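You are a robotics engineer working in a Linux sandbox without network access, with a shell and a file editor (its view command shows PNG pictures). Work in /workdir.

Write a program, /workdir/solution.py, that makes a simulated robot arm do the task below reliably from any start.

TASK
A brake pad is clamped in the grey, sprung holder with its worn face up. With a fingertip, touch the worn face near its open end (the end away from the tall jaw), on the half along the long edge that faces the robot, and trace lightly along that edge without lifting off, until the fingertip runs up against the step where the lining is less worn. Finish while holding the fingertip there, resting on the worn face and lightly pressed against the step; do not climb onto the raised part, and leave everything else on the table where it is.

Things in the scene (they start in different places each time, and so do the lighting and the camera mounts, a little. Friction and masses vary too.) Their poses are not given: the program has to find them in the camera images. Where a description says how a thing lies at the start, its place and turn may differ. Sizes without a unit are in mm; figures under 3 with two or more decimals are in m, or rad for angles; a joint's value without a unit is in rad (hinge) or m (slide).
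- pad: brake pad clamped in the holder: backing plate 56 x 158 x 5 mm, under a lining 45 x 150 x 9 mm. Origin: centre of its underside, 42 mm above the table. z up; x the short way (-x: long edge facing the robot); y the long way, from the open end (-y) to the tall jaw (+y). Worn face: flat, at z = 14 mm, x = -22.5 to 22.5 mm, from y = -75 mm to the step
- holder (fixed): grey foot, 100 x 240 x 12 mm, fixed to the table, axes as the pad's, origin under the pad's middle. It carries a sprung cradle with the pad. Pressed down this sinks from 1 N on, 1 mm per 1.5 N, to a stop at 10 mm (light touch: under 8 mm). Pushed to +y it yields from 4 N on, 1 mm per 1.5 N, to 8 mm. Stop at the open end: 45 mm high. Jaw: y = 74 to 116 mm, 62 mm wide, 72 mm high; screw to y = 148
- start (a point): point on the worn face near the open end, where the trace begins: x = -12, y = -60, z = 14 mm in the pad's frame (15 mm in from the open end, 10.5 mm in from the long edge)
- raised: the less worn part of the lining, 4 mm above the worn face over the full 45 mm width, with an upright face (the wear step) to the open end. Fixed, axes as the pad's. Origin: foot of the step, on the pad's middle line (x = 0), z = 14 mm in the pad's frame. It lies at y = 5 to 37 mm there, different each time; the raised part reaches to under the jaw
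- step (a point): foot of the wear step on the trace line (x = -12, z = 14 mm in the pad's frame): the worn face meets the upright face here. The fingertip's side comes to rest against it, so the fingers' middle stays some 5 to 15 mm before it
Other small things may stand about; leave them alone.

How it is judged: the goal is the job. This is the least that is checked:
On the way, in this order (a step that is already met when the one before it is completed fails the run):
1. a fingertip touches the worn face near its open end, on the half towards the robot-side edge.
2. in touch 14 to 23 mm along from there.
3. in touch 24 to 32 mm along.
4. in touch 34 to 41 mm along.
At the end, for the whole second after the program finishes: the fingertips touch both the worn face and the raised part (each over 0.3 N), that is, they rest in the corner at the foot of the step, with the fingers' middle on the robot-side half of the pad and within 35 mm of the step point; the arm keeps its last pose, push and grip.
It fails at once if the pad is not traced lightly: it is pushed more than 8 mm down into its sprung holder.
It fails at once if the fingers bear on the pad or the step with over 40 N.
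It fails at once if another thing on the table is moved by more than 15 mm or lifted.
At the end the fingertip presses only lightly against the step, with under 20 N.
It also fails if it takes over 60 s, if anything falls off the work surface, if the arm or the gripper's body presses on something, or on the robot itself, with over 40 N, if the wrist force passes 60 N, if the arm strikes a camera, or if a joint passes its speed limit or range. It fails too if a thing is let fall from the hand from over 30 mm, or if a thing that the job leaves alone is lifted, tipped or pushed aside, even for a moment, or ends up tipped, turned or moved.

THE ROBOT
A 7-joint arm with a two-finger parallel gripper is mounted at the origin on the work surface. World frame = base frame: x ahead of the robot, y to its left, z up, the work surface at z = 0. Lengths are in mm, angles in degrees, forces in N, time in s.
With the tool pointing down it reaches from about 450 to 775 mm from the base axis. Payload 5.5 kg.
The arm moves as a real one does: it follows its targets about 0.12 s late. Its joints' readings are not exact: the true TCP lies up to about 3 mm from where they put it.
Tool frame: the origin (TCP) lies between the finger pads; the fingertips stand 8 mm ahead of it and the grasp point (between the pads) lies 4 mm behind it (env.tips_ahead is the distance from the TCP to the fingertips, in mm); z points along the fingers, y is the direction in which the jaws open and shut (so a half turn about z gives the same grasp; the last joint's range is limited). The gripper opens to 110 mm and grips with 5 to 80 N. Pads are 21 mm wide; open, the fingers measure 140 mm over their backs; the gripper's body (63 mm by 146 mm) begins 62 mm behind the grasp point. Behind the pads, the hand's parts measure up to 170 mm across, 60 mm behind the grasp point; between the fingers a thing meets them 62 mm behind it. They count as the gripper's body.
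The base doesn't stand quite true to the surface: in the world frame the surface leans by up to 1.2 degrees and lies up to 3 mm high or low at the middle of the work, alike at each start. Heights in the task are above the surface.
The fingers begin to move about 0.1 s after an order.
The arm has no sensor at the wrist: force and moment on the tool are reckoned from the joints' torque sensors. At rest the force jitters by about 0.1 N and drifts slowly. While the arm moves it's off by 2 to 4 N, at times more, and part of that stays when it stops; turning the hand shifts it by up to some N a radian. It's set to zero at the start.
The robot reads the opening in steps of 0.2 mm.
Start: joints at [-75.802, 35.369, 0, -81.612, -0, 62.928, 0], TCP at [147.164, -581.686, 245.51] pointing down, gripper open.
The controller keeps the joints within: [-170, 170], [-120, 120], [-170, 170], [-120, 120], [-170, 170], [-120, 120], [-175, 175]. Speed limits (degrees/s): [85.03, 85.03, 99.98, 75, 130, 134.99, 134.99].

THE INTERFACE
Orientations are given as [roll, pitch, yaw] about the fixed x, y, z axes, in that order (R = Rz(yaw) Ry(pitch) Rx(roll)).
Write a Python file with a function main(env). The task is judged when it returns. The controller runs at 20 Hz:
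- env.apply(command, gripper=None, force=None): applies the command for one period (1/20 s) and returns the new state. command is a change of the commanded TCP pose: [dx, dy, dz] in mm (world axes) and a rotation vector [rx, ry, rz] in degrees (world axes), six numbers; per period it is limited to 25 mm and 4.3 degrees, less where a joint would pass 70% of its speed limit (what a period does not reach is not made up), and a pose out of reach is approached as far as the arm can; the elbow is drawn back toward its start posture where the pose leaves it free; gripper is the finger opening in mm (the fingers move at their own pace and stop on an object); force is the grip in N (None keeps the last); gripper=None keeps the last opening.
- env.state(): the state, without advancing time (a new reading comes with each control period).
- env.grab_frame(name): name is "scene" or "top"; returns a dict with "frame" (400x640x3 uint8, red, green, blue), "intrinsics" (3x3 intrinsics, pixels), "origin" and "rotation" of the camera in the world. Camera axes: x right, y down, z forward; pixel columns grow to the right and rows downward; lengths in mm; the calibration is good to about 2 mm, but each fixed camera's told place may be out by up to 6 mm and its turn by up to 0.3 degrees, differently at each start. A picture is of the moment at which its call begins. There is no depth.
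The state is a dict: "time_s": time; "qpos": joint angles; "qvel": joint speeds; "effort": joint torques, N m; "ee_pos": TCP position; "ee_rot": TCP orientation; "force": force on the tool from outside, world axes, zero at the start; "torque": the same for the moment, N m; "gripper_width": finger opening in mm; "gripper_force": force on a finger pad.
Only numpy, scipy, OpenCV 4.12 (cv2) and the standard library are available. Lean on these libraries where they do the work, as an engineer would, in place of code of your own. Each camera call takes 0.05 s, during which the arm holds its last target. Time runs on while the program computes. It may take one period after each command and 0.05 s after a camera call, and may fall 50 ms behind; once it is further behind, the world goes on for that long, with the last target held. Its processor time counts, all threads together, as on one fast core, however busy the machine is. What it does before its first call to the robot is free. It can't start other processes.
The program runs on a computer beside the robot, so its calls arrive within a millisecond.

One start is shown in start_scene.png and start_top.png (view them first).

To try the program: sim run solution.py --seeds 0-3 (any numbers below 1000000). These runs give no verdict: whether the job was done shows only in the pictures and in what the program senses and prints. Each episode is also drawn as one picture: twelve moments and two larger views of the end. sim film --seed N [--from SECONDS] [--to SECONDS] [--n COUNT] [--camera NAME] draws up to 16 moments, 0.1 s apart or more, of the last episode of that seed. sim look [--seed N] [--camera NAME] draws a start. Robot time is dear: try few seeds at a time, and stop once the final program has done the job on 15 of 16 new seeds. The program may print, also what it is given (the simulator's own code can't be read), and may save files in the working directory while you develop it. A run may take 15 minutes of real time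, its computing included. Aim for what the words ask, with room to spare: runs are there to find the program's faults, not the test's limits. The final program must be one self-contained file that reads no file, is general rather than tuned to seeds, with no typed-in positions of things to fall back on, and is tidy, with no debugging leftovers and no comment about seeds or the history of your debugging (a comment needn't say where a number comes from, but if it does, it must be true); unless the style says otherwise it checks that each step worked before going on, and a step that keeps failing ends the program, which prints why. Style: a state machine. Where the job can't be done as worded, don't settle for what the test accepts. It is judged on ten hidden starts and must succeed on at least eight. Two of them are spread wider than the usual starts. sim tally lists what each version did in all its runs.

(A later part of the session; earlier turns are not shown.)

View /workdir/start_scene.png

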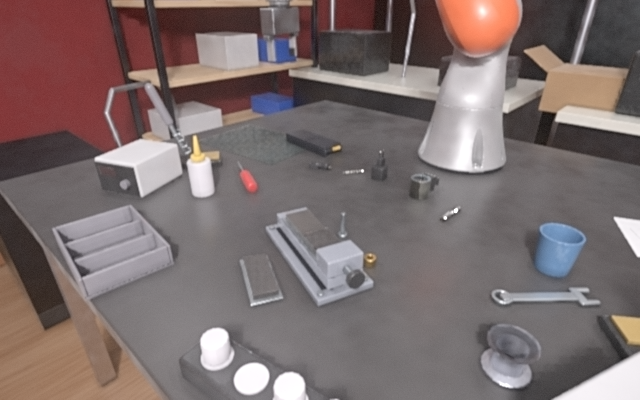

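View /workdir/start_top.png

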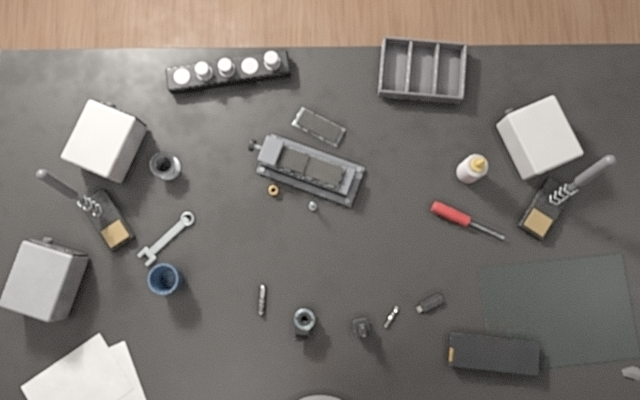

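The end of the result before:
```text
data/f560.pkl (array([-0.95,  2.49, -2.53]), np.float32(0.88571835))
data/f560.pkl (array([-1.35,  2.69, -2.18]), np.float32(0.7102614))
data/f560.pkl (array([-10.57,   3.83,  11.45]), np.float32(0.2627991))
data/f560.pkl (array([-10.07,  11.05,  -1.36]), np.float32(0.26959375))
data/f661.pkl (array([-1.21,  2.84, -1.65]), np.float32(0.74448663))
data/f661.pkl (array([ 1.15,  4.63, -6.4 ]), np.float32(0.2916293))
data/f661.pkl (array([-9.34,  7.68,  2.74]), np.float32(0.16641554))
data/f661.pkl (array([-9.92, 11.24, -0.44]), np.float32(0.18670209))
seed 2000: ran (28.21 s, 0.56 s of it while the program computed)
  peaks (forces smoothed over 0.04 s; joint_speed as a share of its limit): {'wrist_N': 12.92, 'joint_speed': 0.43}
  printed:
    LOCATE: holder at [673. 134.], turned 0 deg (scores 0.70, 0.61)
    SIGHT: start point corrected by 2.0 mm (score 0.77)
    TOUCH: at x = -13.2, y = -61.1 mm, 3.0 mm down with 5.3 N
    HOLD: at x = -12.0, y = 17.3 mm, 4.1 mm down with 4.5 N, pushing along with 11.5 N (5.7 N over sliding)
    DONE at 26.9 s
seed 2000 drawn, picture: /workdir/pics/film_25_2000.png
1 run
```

```bash
cd /workdir; sed -n 1,62p solution.py; sed -n '/^class TraceJob/,$p' solution.py; sim run solution.py --seeds 3000-3007
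```

```text
"""Trace a brake pad's worn face with the shut fingertips and come to rest against the wear step.

States: LOCATE -> SIGHT -> APPROACH -> TOUCH -> TRACE -> HOLD -> DONE. Each checks its own result.
A failed check leads through WITHDRAW to a new attempt or, once those are used up, to FAILED.

Lengths are in mm, angles in degrees, forces in N, time in s. The holder frame has the pad's
axes, with its origin on the table under the pad's middle.
"""
from dataclasses import dataclass
from enum import Enum, auto

import cv2
import numpy as np
from scipy import ndimage, optimize
from scipy.spatial.transform import Rotation

PERIOD = 0.05
UP = np.array([0.0, 0.0, 1.0])

# Holder and pad, in the holder frame.
FACE_Z = 56.0
START = np.array([-12.0, -60.0, FACE_Z])
STEP_Y_RANGE = (5.0, 37.0)
SPRING_PRELOAD, SPRING_RATE, CRADLE_YIELD = 1.0, 1.5, 8.0
MAX_SLOPE = np.tan(np.radians(1.2))
BOXES = {  # half width, y from, y to, z from, z to
    "foot": (50, -120, 120, 0, 12),
    "cradle": (31, -100, 116, 26, 42),
    "stop": (31, -100, -79, 26, 45),
    "jaw": (31, 74, 116, 26, 72),
    "lining": (22.5, -75, 74, 42, FACE_Z),
}

# Hand and arm.
FINGERS_HALF = np.array([10.5, 15.0])  # the shut fingers along tool x and y
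FINGER_PAD = 3.0                       # the dark pad on each finger's inner side
WRIST_TO_TIPS = 280.0
MIN_WRIST_RADIUS = 435.0               # keeps the elbow clear of its limit
TRAVEL_Z = 260.0

# Vision.
MIN_TOP_SCORE, MIN_SCENE_SCORE, MIN_FINGER_SCORE = 0.42, 0.3, 0.45
CLEAR_FINGER_SCORE = 0.7
SIGHT_TURNS = (20, 45, -5, -30, -55)   # tried in order until the fingers catch the light
TOP_SIGMA, HEIGHT_SIGMA = 6.0, 2.5     # expected errors of the top view and of the table's height
TURN_COST = 0.004                      # score per square degree that a fit turns from its guess
MAX_DISAGREEMENT = 24.0

# Contact.
SIGHT_HEIGHT, HOVER_HEIGHT, SEARCH_DEPTH = 45.0, 15.0, 11.0
TOUCH_SPEED, TRACE_SPEED, STEER_SPEED = 4.0, 8.0, 1.5
TRACE_FORCE = 5.0                      # sinks the cradle by under 3 mm
PRESS_RANGE = (1.5, 10.0)
HEIGHT_GAIN = 0.2                      # mm/s per N
STEP_FORCE, STEP_LAG = 3.0, 0.12       # rises over steady sliding that mark the step
TOUCH_LAG = 0.025                      # a real touch holds the arm at least this far off its target
MAX_DRAG = 16.0
PLACE_MARGIN = 8.0

MAX_ATTEMPTS = 3
LAST_RETRY_TIME, DEADLINE = 25.0, 56.5

class TraceJob:
    """One method per state: it returns the next state or raises StepFailed."""

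    def __init__(self, env):
        self.env = env
        self.arm = Arm(env)
        self.home = self.arm.tips
        self.failures = 0
        self.top_pose = self.scene_pose = None  # the holder as each camera sees it
        self.across = self.along = None         # the pad's x and y axes, level
        self.start = None                       # best estimate of the start point
        self.sight_line = None                  # the scene camera's line of sight through it
        self.free_force = None                  # the force reading just before the touch
        self.sliding_drag = None                # the drag just before the step

    def run(self):
        state = State.LOCATE
        while state not in (State.DONE, State.FAILED):
            try:
                state = getattr(self, state.name.lower())()
            except StepFailed as reason:
                print(f"{state.name} failed: {reason}")
                self.failures += 1
                state = State.FAILED if state is State.WITHDRAW else State.WITHDRAW
        print(f"{state.name} at {self.arm.time:.1f} s")

    def locate(self):
        """Find the holder in both cameras while the arm is out of their way."""
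        top, scene = Picture(self.env, "top"), Picture(self.env, "scene")
        fits = [fit_holder(top, guess, 12.0, UP[None]) for guess in holder_candidates(top)]
        self.top_pose, top_score = max(fits, key=lambda fit: fit[1])
        require(top_score > MIN_TOP_SCORE, f"no holder in the top view (score {top_score:.2f})")
        self.scene_pose, scene_score = fit_holder(scene, self.top_pose, MAX_DISAGREEMENT, np.eye(3))
        require(scene_score > MIN_SCENE_SCORE, f"no holder in the scene view (score {scene_score:.2f})")
        self.across, self.along, _ = self.top_pose.rotation.as_matrix().T
        print(f"LOCATE: holder at {self.top_pose.origin[:2].round()}, turned {bearing(self.across):.0f} deg "
              f"(scores {top_score:.2f}, {scene_score:.2f})")
        return State.SIGHT

    def sight(self):
        """Show the fingers to the scene camera near the start point, to cancel its error and the arm's."""
        top_start = self.top_pose.to_world(START)
        spot = top_start * [1, 1, 0]
        spot *= max(1.0, MIN_WRIST_RADIUS / np.linalg.norm(spot))
        facing = bearing(self.env.grab_frame("scene")["origin"] - spot)
        self.arm.move(Pose(spot + TRAVEL_Z * UP, pointing_down(facing + SIGHT_TURNS[0])), 250)
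        height = FACE_Z + SIGHT_HEIGHT + 30 * self.failures  # a new background on each attempt
        fits = []
        for angle in SIGHT_TURNS:
            self.arm.move(Pose(spot + height * UP, pointing_down(facing + angle)), 130)
            require(self.arm.state["gripper_width"] < 2, "the fingers did not shut")
            scene = Picture(self.env, "scene")
            fits.append(fit_fingers(scene, self.arm.tips))
            if fits[-1][1] > CLEAR_FINGER_SCORE:
                break
        error, score = max(fits, key=lambda fit: fit[1])
        require(score > MIN_FINGER_SCORE, f"no fingers in the scene view (score {score:.2f})")

        seen = self.scene_pose.to_world(START)
        self.sight_line = scene.ray(seen)
        # The place along the line of sight comes from the top view and the face's nominal height.
        weights = np.array([TOP_SIGMA, TOP_SIGMA, HEIGHT_SIGMA]) ** -2 * self.sight_line
        expected = np.r_[top_start[:2], FACE_Z]
        on_line = seen - error
        self.start = on_line + self.sight_line * (weights @ (expected - on_line)) / (weights @ self.sight_line)
        change = np.linalg.norm(self.start - expected)
        require(change < MAX_DISAGREEMENT, f"the cameras disagree by {change:.0f} mm")
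        print(f"SIGHT: start point corrected by {change:.1f} mm (score {score:.2f})")
        return State.APPROACH

    def approach(self):
        """Hover over the start point, one finger behind the other along the edge. Close to the
        base the wrist leans outward to stay within reach."""
        nearest = self.start + self.along * np.clip(-self.start @ self.along, 0, STEP_Y_RANGE[1] - START[1])
        lacking = max(0.0, MIN_WRIST_RADIUS - np.linalg.norm(nearest[:2]))
        rotation = pointing_down(bearing(self.across), np.degrees(lacking / WRIST_TO_TIPS))
        self.arm.move(Pose(self.start + SIGHT_HEIGHT * UP, rotation), 60)
        self.arm.move(Pose(self.start + (HOVER_HEIGHT + self.edge_drop()) * UP, rotation), 40)
        return State.TOUCH

    def touch(self):
        """Lower the fingertips until the cradle's spring pushes back, and measure the face's height."""
        _, free_lag = self.arm.rest()
        stride = TOUCH_SPEED * PERIOD
        recent, window = round(3.5 / stride), round(10 / stride)
        heights, forces = [], []
        while True:
            require(self.arm.target.origin[2] > self.start[2] - SEARCH_DEPTH, "no face under the fingertips")
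            forces.append(self.arm.nudge(-stride * UP)[0])
            heights.append(self.arm.tips.origin[2])
            if len(forces) < recent + 5:
                continue
            self.free_force = np.median(forces[-window:-recent], axis=0)
            if (np.mean(forces[-3:], axis=0) - self.free_force)[2] > TRACE_FORCE - 1:
                force, lag = self.arm.rest()
                press = (force - self.free_force)[2]
                require(press < PRESS_RANGE[1], f"met something stiff ({press:.0f} N)")
                if press > TRACE_FORCE - 2 and np.linalg.norm(lag - free_lag) > TOUCH_LAG:
                    break

        height = face_height(np.array(heights[-window:]), np.array(forces[-window:])[:, 2]) - self.edge_drop()
        # The measured height fixes the start point's place on the line of sight.
        self.start = self.start + self.sight_line * (height - self.start[2]) / self.sight_line[2]
        x, y, z = self.place()
        require(-BOXES["lining"][0] < x < 0 and abs(y - START[1]) < FINGERS_HALF[1],
                f"touched down off the start point, at x = {x:.0f}, y = {y:.0f} mm")
        print(f"TOUCH: at x = {x:.1f}, y = {y:.1f} mm, {FACE_Z - z:.1f} mm down with {press:.1f} N")
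        return State.TRACE

    def trace(self):
        """Slide along the edge with a light press until both the drag and the arm's lag rise."""
        stride = TRACE_SPEED * PERIOD
        recent, window = round(4 / stride), round(20 / stride)
        _, first_y, first_z = self.place()
        earliest = STEP_Y_RANGE[0] - FINGERS_HALF[1] - PLACE_MARGIN
        latest = STEP_Y_RANGE[1] - FINGERS_HALF[1] + CRADLE_YIELD + PLACE_MARGIN
        presses, resistance = [TRACE_FORCE], []
        while True:
            x, y, z = self.place()
            press = np.mean(presses[-10:])
            require(self.arm.time < DEADLINE, "out of time")
            require(y < latest, "no step felt where it should be")
            require(press < PRESS_RANGE[1], f"pressing too hard ({press:.0f} N)")
            require(np.mean(presses[-30:]) > PRESS_RANGE[0], "lost touch with the face")

            # The force reading wanders, so the height may follow it only as far as the table can slope.
            slack = 0.5 + MAX_SLOPE * (y - first_y)
            lift = np.clip(z + HEIGHT_GAIN * PERIOD * (press - TRACE_FORCE), first_z - slack, first_z + slack) - z
            steer = np.clip(START[0] - x, -STEER_SPEED, STEER_SPEED) * PERIOD
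            force, lag = self.arm.nudge(stride * self.along + steer * self.across + lift * UP)
            presses.append((force - self.free_force)[2])
            resistance.append(np.array([self.free_force - force, lag]) @ self.along)

            now = np.mean(resistance[-3:], axis=0)
            blocked = now[0] > MAX_DRAG
            if y < earliest:
                require(not blocked, "the fingertips caught before the step")
                continue
            sliding = np.median(resistance[-window:-recent], axis=0)
            if blocked or np.all(now - sliding > [STEP_FORCE, STEP_LAG]):
                self.sliding_drag = sliding[0]
                return State.HOLD

    def hold(self):
        """At rest, check that the fingertips bear lightly on both the face and the step; trim if not."""
        for _ in range(4):
            require(self.arm.time < DEADLINE, "out of time")
            force = self.arm.rest(0.5)[0] - self.free_force
            press, drag = force[2], -force @ self.along
            rise = drag - self.sliding_drag
            require(press < PRESS_RANGE[1], f"pressing too hard ({press:.0f} N)")
            if drag > MAX_DRAG:
                self.arm.nudge(-0.6 * self.along)
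            elif rise < STEP_FORCE - 0.5:
                self.arm.nudge(0.8 * self.along)
            elif press < TRACE_FORCE - 2:
                self.arm.nudge(-0.5 * UP)
            else:
                x, y, z = self.place()
                print(f"HOLD: at x = {x:.1f}, y = {y:.1f} mm, {FACE_Z - z:.1f} mm down with {press:.1f} N, "
                      f"pushing along with {drag:.1f} N ({rise:.1f} N over sliding)")
                return State.DONE
        raise StepFailed("the fingertips do not rest in the corner of the step")

    def withdraw(self):
        """Lift clear, and go back out of the cameras' way if there is room for another attempt."""
        tips = self.arm.target
        self.arm.move(Pose(np.r_[tips.origin[:2], TRAVEL_Z], tips.rotation), 130)
        require(self.failures < MAX_ATTEMPTS, f"giving up after {self.failures} attempts")
        require(self.arm.time < LAST_RETRY_TIME, "no time for another attempt")
        self.arm.move(self.home, 250)
        return State.LOCATE

    def edge_drop(self):
        """How far the fingertips' lowest edge lies under their middle."""
        return np.abs(self.arm.target.rotation.as_matrix()[2, :2]) @ FINGERS_HALF

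    def place(self):
        """The commanded fingertips in the holder frame: x, y of their middle, z of their lowest edge."""
        offset = self.arm.target.origin - self.start
        return START + [offset @ self.across, offset @ self.along, offset[2] - self.edge_drop()]


def main(env):
    TraceJob(env).run()
seed 3000: ran (25.62 s, 0.52 s of it while the program computed)
  peaks (forces smoothed over 0.04 s; joint_speed as a share of its limit): {'wrist_N': 13.56, 'joint_speed': 0.4}
  printed:
    LOCATE: holder at [526. -90.], turned -21 deg (scores 0.69, 0.47)
    SIGHT: start point corrected by 3.9 mm (score 0.88)
    TOUCH: at x = -10.3, y = -56.2 mm, 3.1 mm down with 4.9 N
    HOLD: at x = -12.0, y = 6.6 mm, 3.6 mm down with 5.4 N, pushing along with 11.8 N (4.5 N over sliding)
    DONE at 24.3 s
seed 3001: ran (23.91 s, 0.56 s of it while the program computed)
  peaks (forces smoothed over 0.04 s; joint_speed as a share of its limit): {'wrist_N': 10.74, 'joint_speed': 0.43}
  printed:
    LOCATE: holder at [680. -39.], turned 15 deg (scores 0.73, 0.52)
    SIGHT: start point corrected by 3.9 mm (score 0.90)
    TOUCH: at x = -15.1, y = -62.6 mm, 3.3 mm down with 5.5 N
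    HOLD: at x = -12.0, y = -3.0 mm, 4.0 mm down with 4.8 N, pushing along with 10.5 N (5.5 N over sliding)
    DONE at 22.6 s
seed 3002: ran (24.2 s, 0.55 s of it while the program computed)
  peaks (forces smoothed over 0.04 s; joint_speed as a share of its limit): {'wrist_N': 9.8, 'joint_speed': 0.42}
  printed:
    LOCATE: holder at [621. -88.], turned -6 deg (scores 0.67, 0.52)
    SIGHT: start point corrected by 6.7 mm (score 0.79)
    TOUCH: at x = -13.3, y = -62.1 mm, 2.2 mm down with 4.6 N
    HOLD: at x = -12.0, y = -2.5 mm, 2.9 mm down with 5.2 N, pushing along with 10.7 N (5.5 N over sliding)
    DONE at 22.9 s
seed 3003: ran (24.17 s, 0.57 s of it while the program computed)
  peaks (forces smoothed over 0.04 s; joint_speed as a share of its limit): {'wrist_N': 12.81, 'joint_speed': 0.39}
  printed:
    LOCATE: holder at [457.  68.], turned 13 deg (scores 0.75, 0.64)
    SIGHT: start point corrected by 2.4 mm (score 0.88)
    TOUCH: at x = -8.3, y = -58.6 mm, 3.0 mm down with 5.0 N
    HOLD: at x = -12.0, y = 1.8 mm, 3.5 mm down with 4.9 N, pushing along with 11.3 N (4.9 N over sliding)
    DONE at 22.9 s
seed 3004: ran (24.89 s, 0.64 s of it while the program computed)
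  peaks (forces smoothed over 0.04 s; joint_speed as a share of its limit): {'wrist_N': 11.78, 'joint_speed': 0.4}
  printed:
    LOCATE: holder at [569. 122.], turned 6 deg (scores 0.68, 0.58)
    SIGHT: start point corrected by 3.6 mm (score 0.91)
    TOUCH: at x = -9.6, y = -58.7 mm, 2.9 mm down with 5.0 N
    HOLD: at x = -12.0, y = 4.9 mm, 3.6 mm down with 5.5 N, pushing along with 11.1 N (5.2 N over sliding)
    DONE at 23.6 s
seed 3005: ran (26.53 s, 0.63 s of it while the program computed)
  peaks (forces smoothed over 0.04 s; joint_speed as a share of its limit): {'wrist_N': 10.4, 'joint_speed': 0.41}
  printed:
    LOCATE: holder at [571. -12.], turned 15 deg (scores 0.68, 0.54)
    SIGHT: start point corrected by 6.0 mm (score 0.85)
    TOUCH: at x = -14.7, y = -61.7 mm, 2.7 mm down with 4.7 N
    HOLD: at x = -12.0, y = 21.1 mm, 3.9 mm down with 4.5 N, pushing along with 9.1 N (3.5 N over sliding)
    DONE at 25.2 s
seed 3006: ran (24.37 s, 0.62 s of it while the program computed)
  peaks (forces smoothed over 0.04 s; joint_speed as a share of its limit): {'wrist_N': 9.84, 'joint_speed': 0.41}
  printed:
    LOCATE: holder at [ 548. -131.], turned -10 deg (scores 0.70, 0.44)
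    SIGHT: start point corrected by 4.0 mm (score 0.83)
    TOUCH: at x = -13.3, y = -62.3 mm, 2.8 mm down with 5.2 N
    HOLD: at x = -12.0, y = -3.9 mm, 3.1 mm down with 3.9 N, pushing along with 9.8 N (4.5 N over sliding)
    DONE at 23.1 s
seed 3007: ran (24.76 s, 0.56 s of it while the program computed)
  peaks (forces smoothed over 0.04 s; joint_speed as a share of its limit): {'wrist_N': 11.28, 'joint_speed': 0.39}
  printed:
    LOCATE: holder at [505. 121.], turned 11 deg (scores 0.64, 0.53)
    SIGHT: start point corrected by 3.7 mm (score 0.79)
    TOUCH: at x = -9.7, y = -59.1 mm, 2.8 mm down with 4.8 N
    HOLD: at x = -12.0, y = 6.9 mm, 3.5 mm down with 4.1 N, pushing along with 9.9 N (4.0 N over sliding)
    DONE at 23.5 s
seed 3000 drawn, picture: /workdir/pics/film_33_3000.png
seed 3001 drawn, picture: /workdir/pics/film_33_3001.png
seed 3002 drawn, picture: /workdir/pics/film_33_3002.png
seed 3003 drawn, picture: /workdir/pics/film_33_3003.png
seed 3004 drawn, picture: /workdir/pics/film_33_3004.png
seed 3005 drawn, picture: /workdir/pics/film_33_3005.png
seed 3006 drawn, picture: /workdir/pics/film_33_3006.png
seed 3007 drawn, picture: /workdir/pics/film_33_3007.png
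8 run
```

```bash
cd /workdir; sim run solution.py --seeds 3008-3015 | grep -v drawn; sim tally; python3 - <<'E'
import cv2,glob,numpy as np
T=[cv2.resize(cv2.imread(glob.glob(f'pics/film_*_{s}.png')[0])[815:995,800:1040],None,fx=2.1,fy=2.1,interpolation=cv2.INTER_CUBIC) for s in range(3000,3016)]
cv2.imwrite('z.png',np.vstack([np.hstack(T[i:i+4]) for i in range(0,16,4)]))
E
```

View /workdir/z.png

```text
seed 3008: ran (23.45 s, 0.55 s of it while the program computed)
  peaks (forces smoothed over 0.04 s; joint_speed as a share of its limit): {'wrist_N': 11.0, 'joint_speed': 0.4}
  printed:
    LOCATE: holder at [485. 151.], turned 18 deg (scores 0.67, 0.50)
    SIGHT: start point corrected by 6.5 mm (score 0.90)
    TOUCH: at x = -9.3, y = -59.6 mm, 2.9 mm down with 5.3 N
    HOLD: at x = -12.0, y = -2.4 mm, 3.1 mm down with 4.1 N, pushing along with 10.1 N (5.6 N over sliding)
    DONE at 22.1 s
seed 3009: ran (25.66 s, 0.56 s of it while the program computed)
  peaks (forces smoothed over 0.04 s; joint_speed as a share of its limit): {'wrist_N': 11.25, 'joint_speed': 0.4}
  printed:
    LOCATE: holder at [ 470. -145.], turned -32 deg (scores 0.70, 0.56)
    SIGHT: start point corrected by 5.1 mm (score 0.94)
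    TOUCH: at x = -11.9, y = -59.5 mm, 2.2 mm down with 4.7 N
    HOLD: at x = -12.0, y = 6.5 mm, 2.5 mm down with 6.0 N, pushing along with 10.3 N (4.7 N over sliding)
    DONE at 24.4 s
seed 3010: ran (25.87 s, 0.53 s of it while the program computed)
  peaks (forces smoothed over 0.04 s; joint_speed as a share of its limit): {'wrist_N': 10.71, 'joint_speed': 0.38}
  printed:
    LOCATE: holder at [477.  22.], turned -27 deg (scores 0.65, 0.42)
    SIGHT: start point corrected by 8.8 mm (score 0.82)
    TOUCH: at x = -10.4, y = -56.9 mm, 2.9 mm down with 5.0 N
    HOLD: at x = -12.0, y = 10.7 mm, 2.3 mm down with 5.6 N, pushing along with 10.6 N (5.1 N over sliding)
    DONE at 24.6 s
seed 3011: ran (25.19 s, 0.59 s of it while the program computed)
  peaks (forces smoothed over 0.04 s; joint_speed as a share of its limit): {'wrist_N': 11.41, 'joint_speed': 0.43}
  printed:
    LOCATE: holder at [657.  20.], turned 3 deg (scores 0.66, 0.52)
    SIGHT: start point corrected by 4.5 mm (score 0.72)
    TOUCH: at x = -15.6, y = -63.3 mm, 2.7 mm down with 4.9 N
    HOLD: at x = -12.0, y = 9.9 mm, 3.5 mm down with 4.1 N, pushing along with 9.8 N (4.9 N over sliding)
    DONE at 23.9 s
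seed 3012: ran (24.95 s, 0.55 s of it while the program computed)
  peaks (forces smoothed over 0.04 s; joint_speed as a share of its limit): {'wrist_N': 11.99, 'joint_speed': 0.4}
  printed:
    LOCATE: holder at [544. -29.], turned -27 deg (scores 0.71, 0.58)
    SIGHT: start point corrected by 4.0 mm (score 0.88)
    TOUCH: at x = -11.9, y = -59.7 mm, 2.7 mm down with 5.2 N
    HOLD: at x = -12.0, y = 1.5 mm, 2.7 mm down with 4.7 N, pushing along with 12.6 N (6.0 N over sliding)
    DONE at 23.6 s
seed 3013: ran (27.82 s, 0.62 s of it while the program computed)
  peaks (forces smoothed over 0.04 s; joint_speed as a share of its limit): {'wrist_N': 11.81, 'joint_speed': 0.41}
  printed:
    LOCATE: holder at [ 527. -127.], turned -21 deg (scores 0.69, 0.43)
    SIGHT: start point corrected by 6.0 mm (score 0.91)
    TOUCH: at x = -9.0, y = -52.8 mm, 3.1 mm down with 5.1 N
    HOLD: at x = -12.0, y = 23.2 mm, 2.2 mm down with 5.4 N, pushing along with 11.1 N (5.7 N over sliding)
    DONE at 26.5 s
seed 3014: ran (24.38 s, 0.58 s of it while the program computed)
  peaks (forces smoothed over 0.04 s; joint_speed as a share of its limit): {'wrist_N': 10.54, 'joint_speed': 0.38}
  printed:
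    LOCATE: holder at [ 488. -184.], turned 34 deg (scores 0.68, 0.55)
    SIGHT: start point corrected by 8.1 mm (score 0.82)
    TOUCH: at x = -8.2, y = -58.9 mm, 3.1 mm down with 5.6 N
    HOLD: at x = -12.0, y = 1.5 mm, 3.3 mm down with 4.3 N, pushing along with 11.2 N (5.4 N over sliding)
    DONE at 23.1 s
seed 3015: ran (25.67 s, 0.57 s of it while the program computed)
  peaks (forces smoothed over 0.04 s; joint_speed as a share of its limit): {'wrist_N': 11.1, 'joint_speed': 0.4}
  printed:
    LOCATE: holder at [551.  24.], turned -10 deg (scores 0.67, 0.49)
    SIGHT: start point corrected by 8.6 mm (score 0.71)
    TOUCH: at x = -13.5, y = -61.8 mm, 2.6 mm down with 4.6 N
    HOLD: at x = -12.0, y = 11.8 mm, 3.8 mm down with 4.9 N, pushing along with 11.4 N (4.8 N over sliding)
    DONE at 24.4 s
8 run
version 1, cap.py: 8 runs, on seeds 0-7; peak wrist force 0 N, highest fall 0 mm, largest shift of a thing to be left alone 0 mm
version 2, exp.py: 2 runs, on seeds 0-1; peak wrist force 16 N, highest fall 0 mm, largest shift of a thing to be left alone 0 mm
version 3, dev.py: 3 runs, on seeds 1-3; peak wrist force 20 N, highest fall 0 mm, largest shift of a thing to be left alone 0 mm
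version 4, dev.py: 4 runs, on seeds 1-3,123; peak wrist force 13 N, highest fall 0 mm, largest shift of a thing to be left alone 0 mm
version 5, dev.py: 1 runs, on seeds 129; peak wrist force 11 N, highest fall 0 mm, largest shift of a thing to be left alone 0 mm
version 6, solution.py: 4 runs, on seeds 2000-2003; peak wrist force 11 N, highest fall 0 mm, largest shift of a thing to be left alone 0 mm
version 7, exp.py: 2 runs, on seeds 2000-2001; peak wrist force 1 N, highest fall 0 mm, largest shift of a thing to be left alone 0 mm
version 8, solution.py as it stands: 17 runs, on seeds 2000,3000-3015; peak wrist force 14 N, highest fall 0 mm, largest shift of a thing to be left alone 0 mm
```

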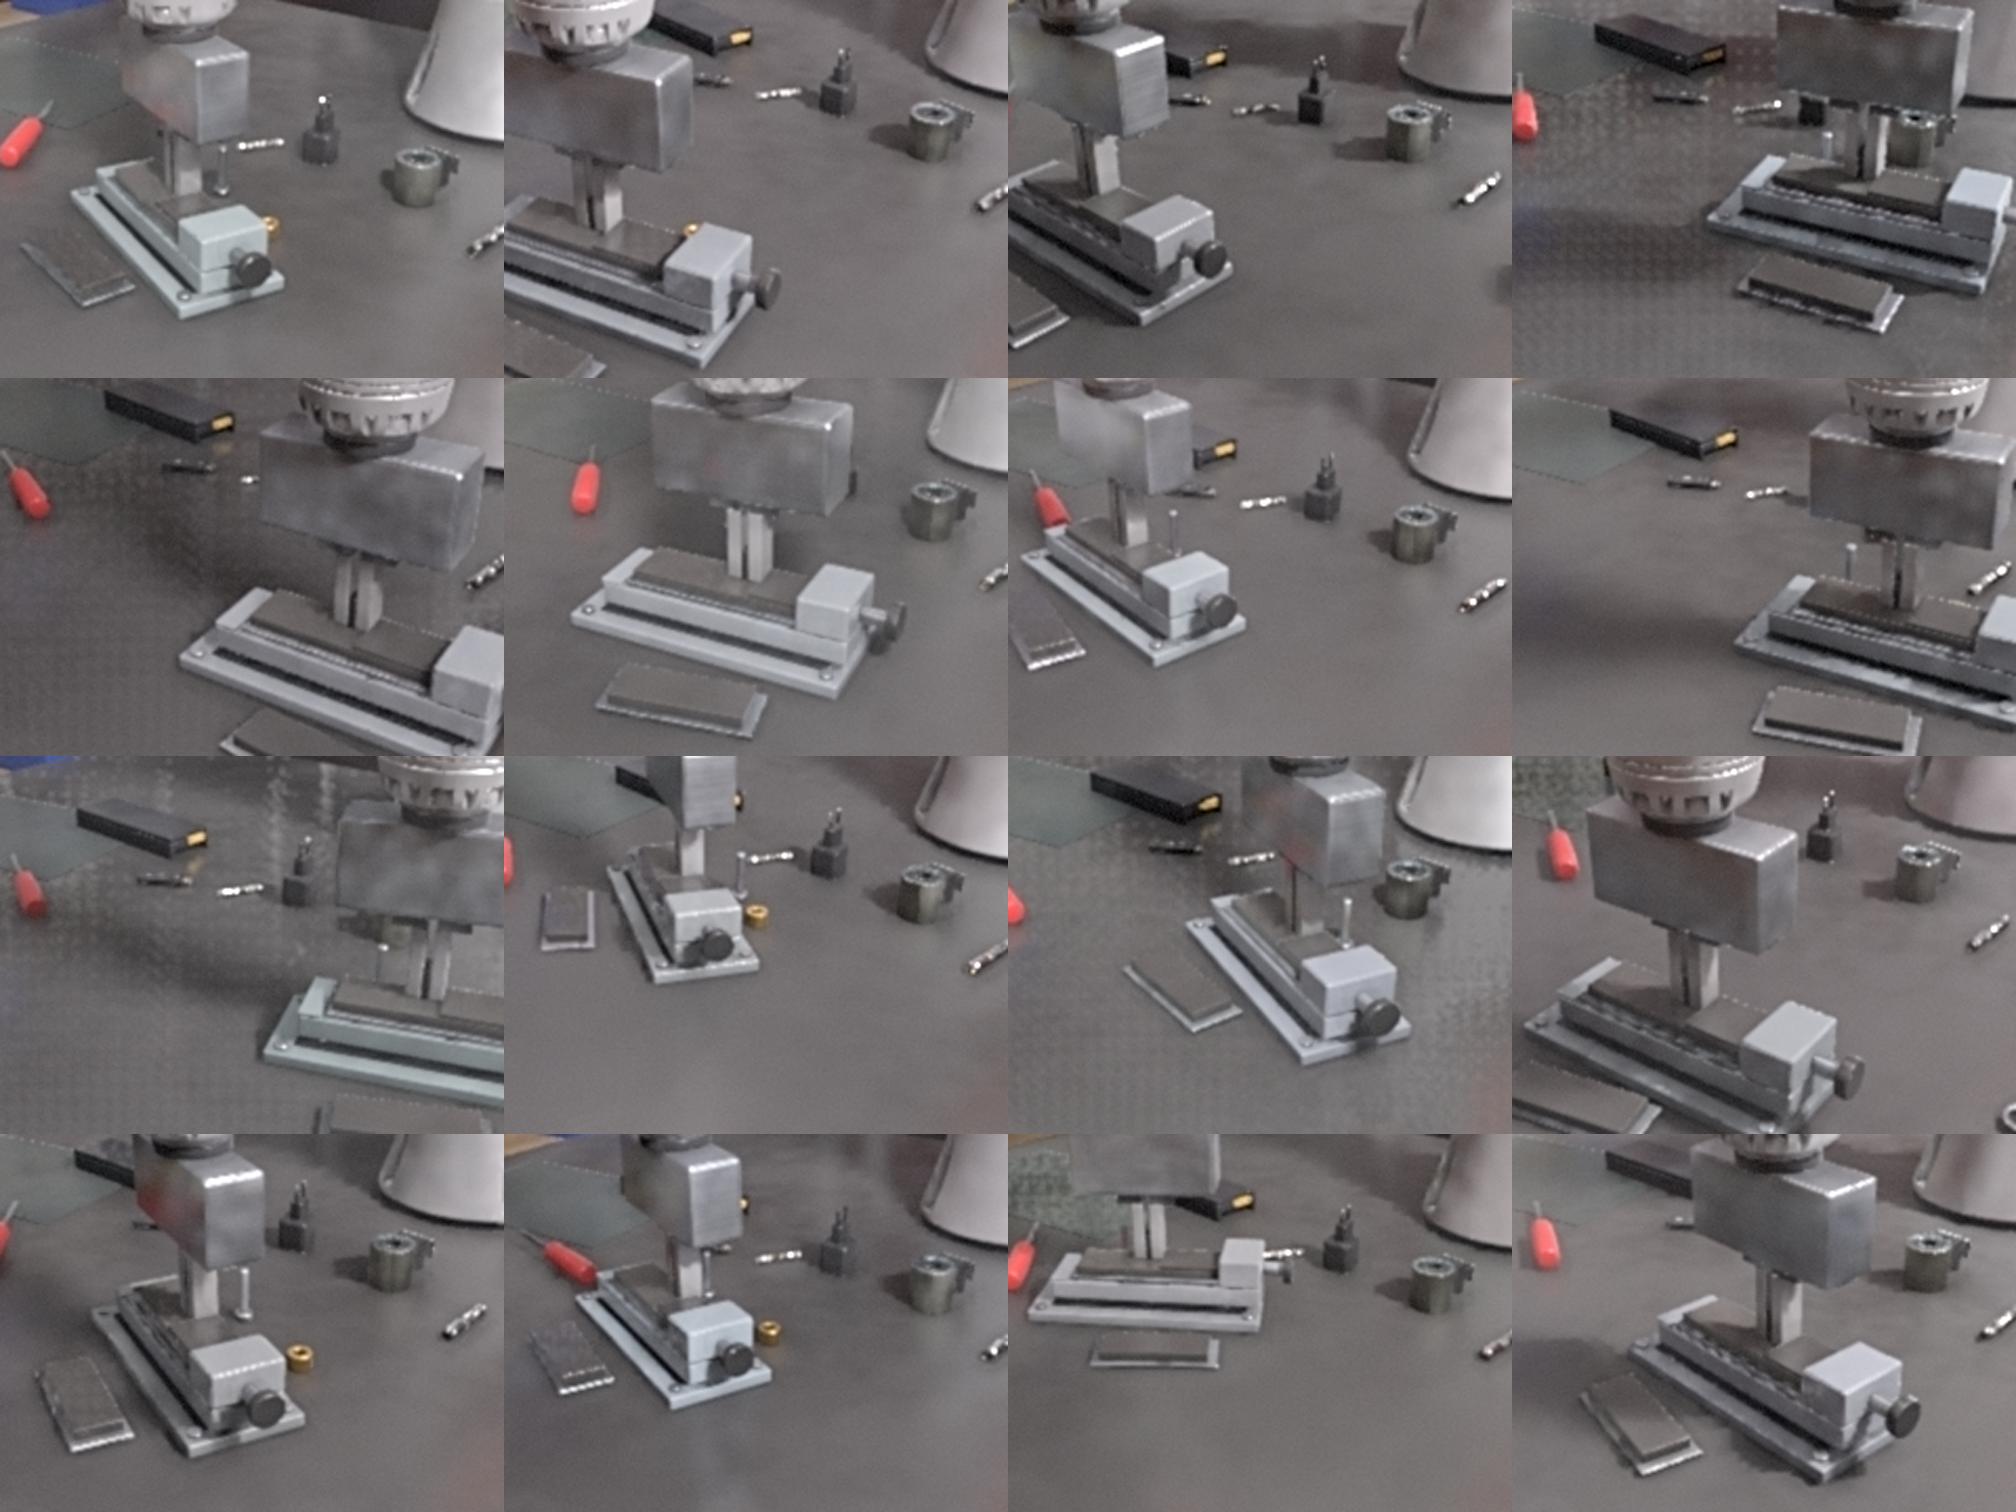

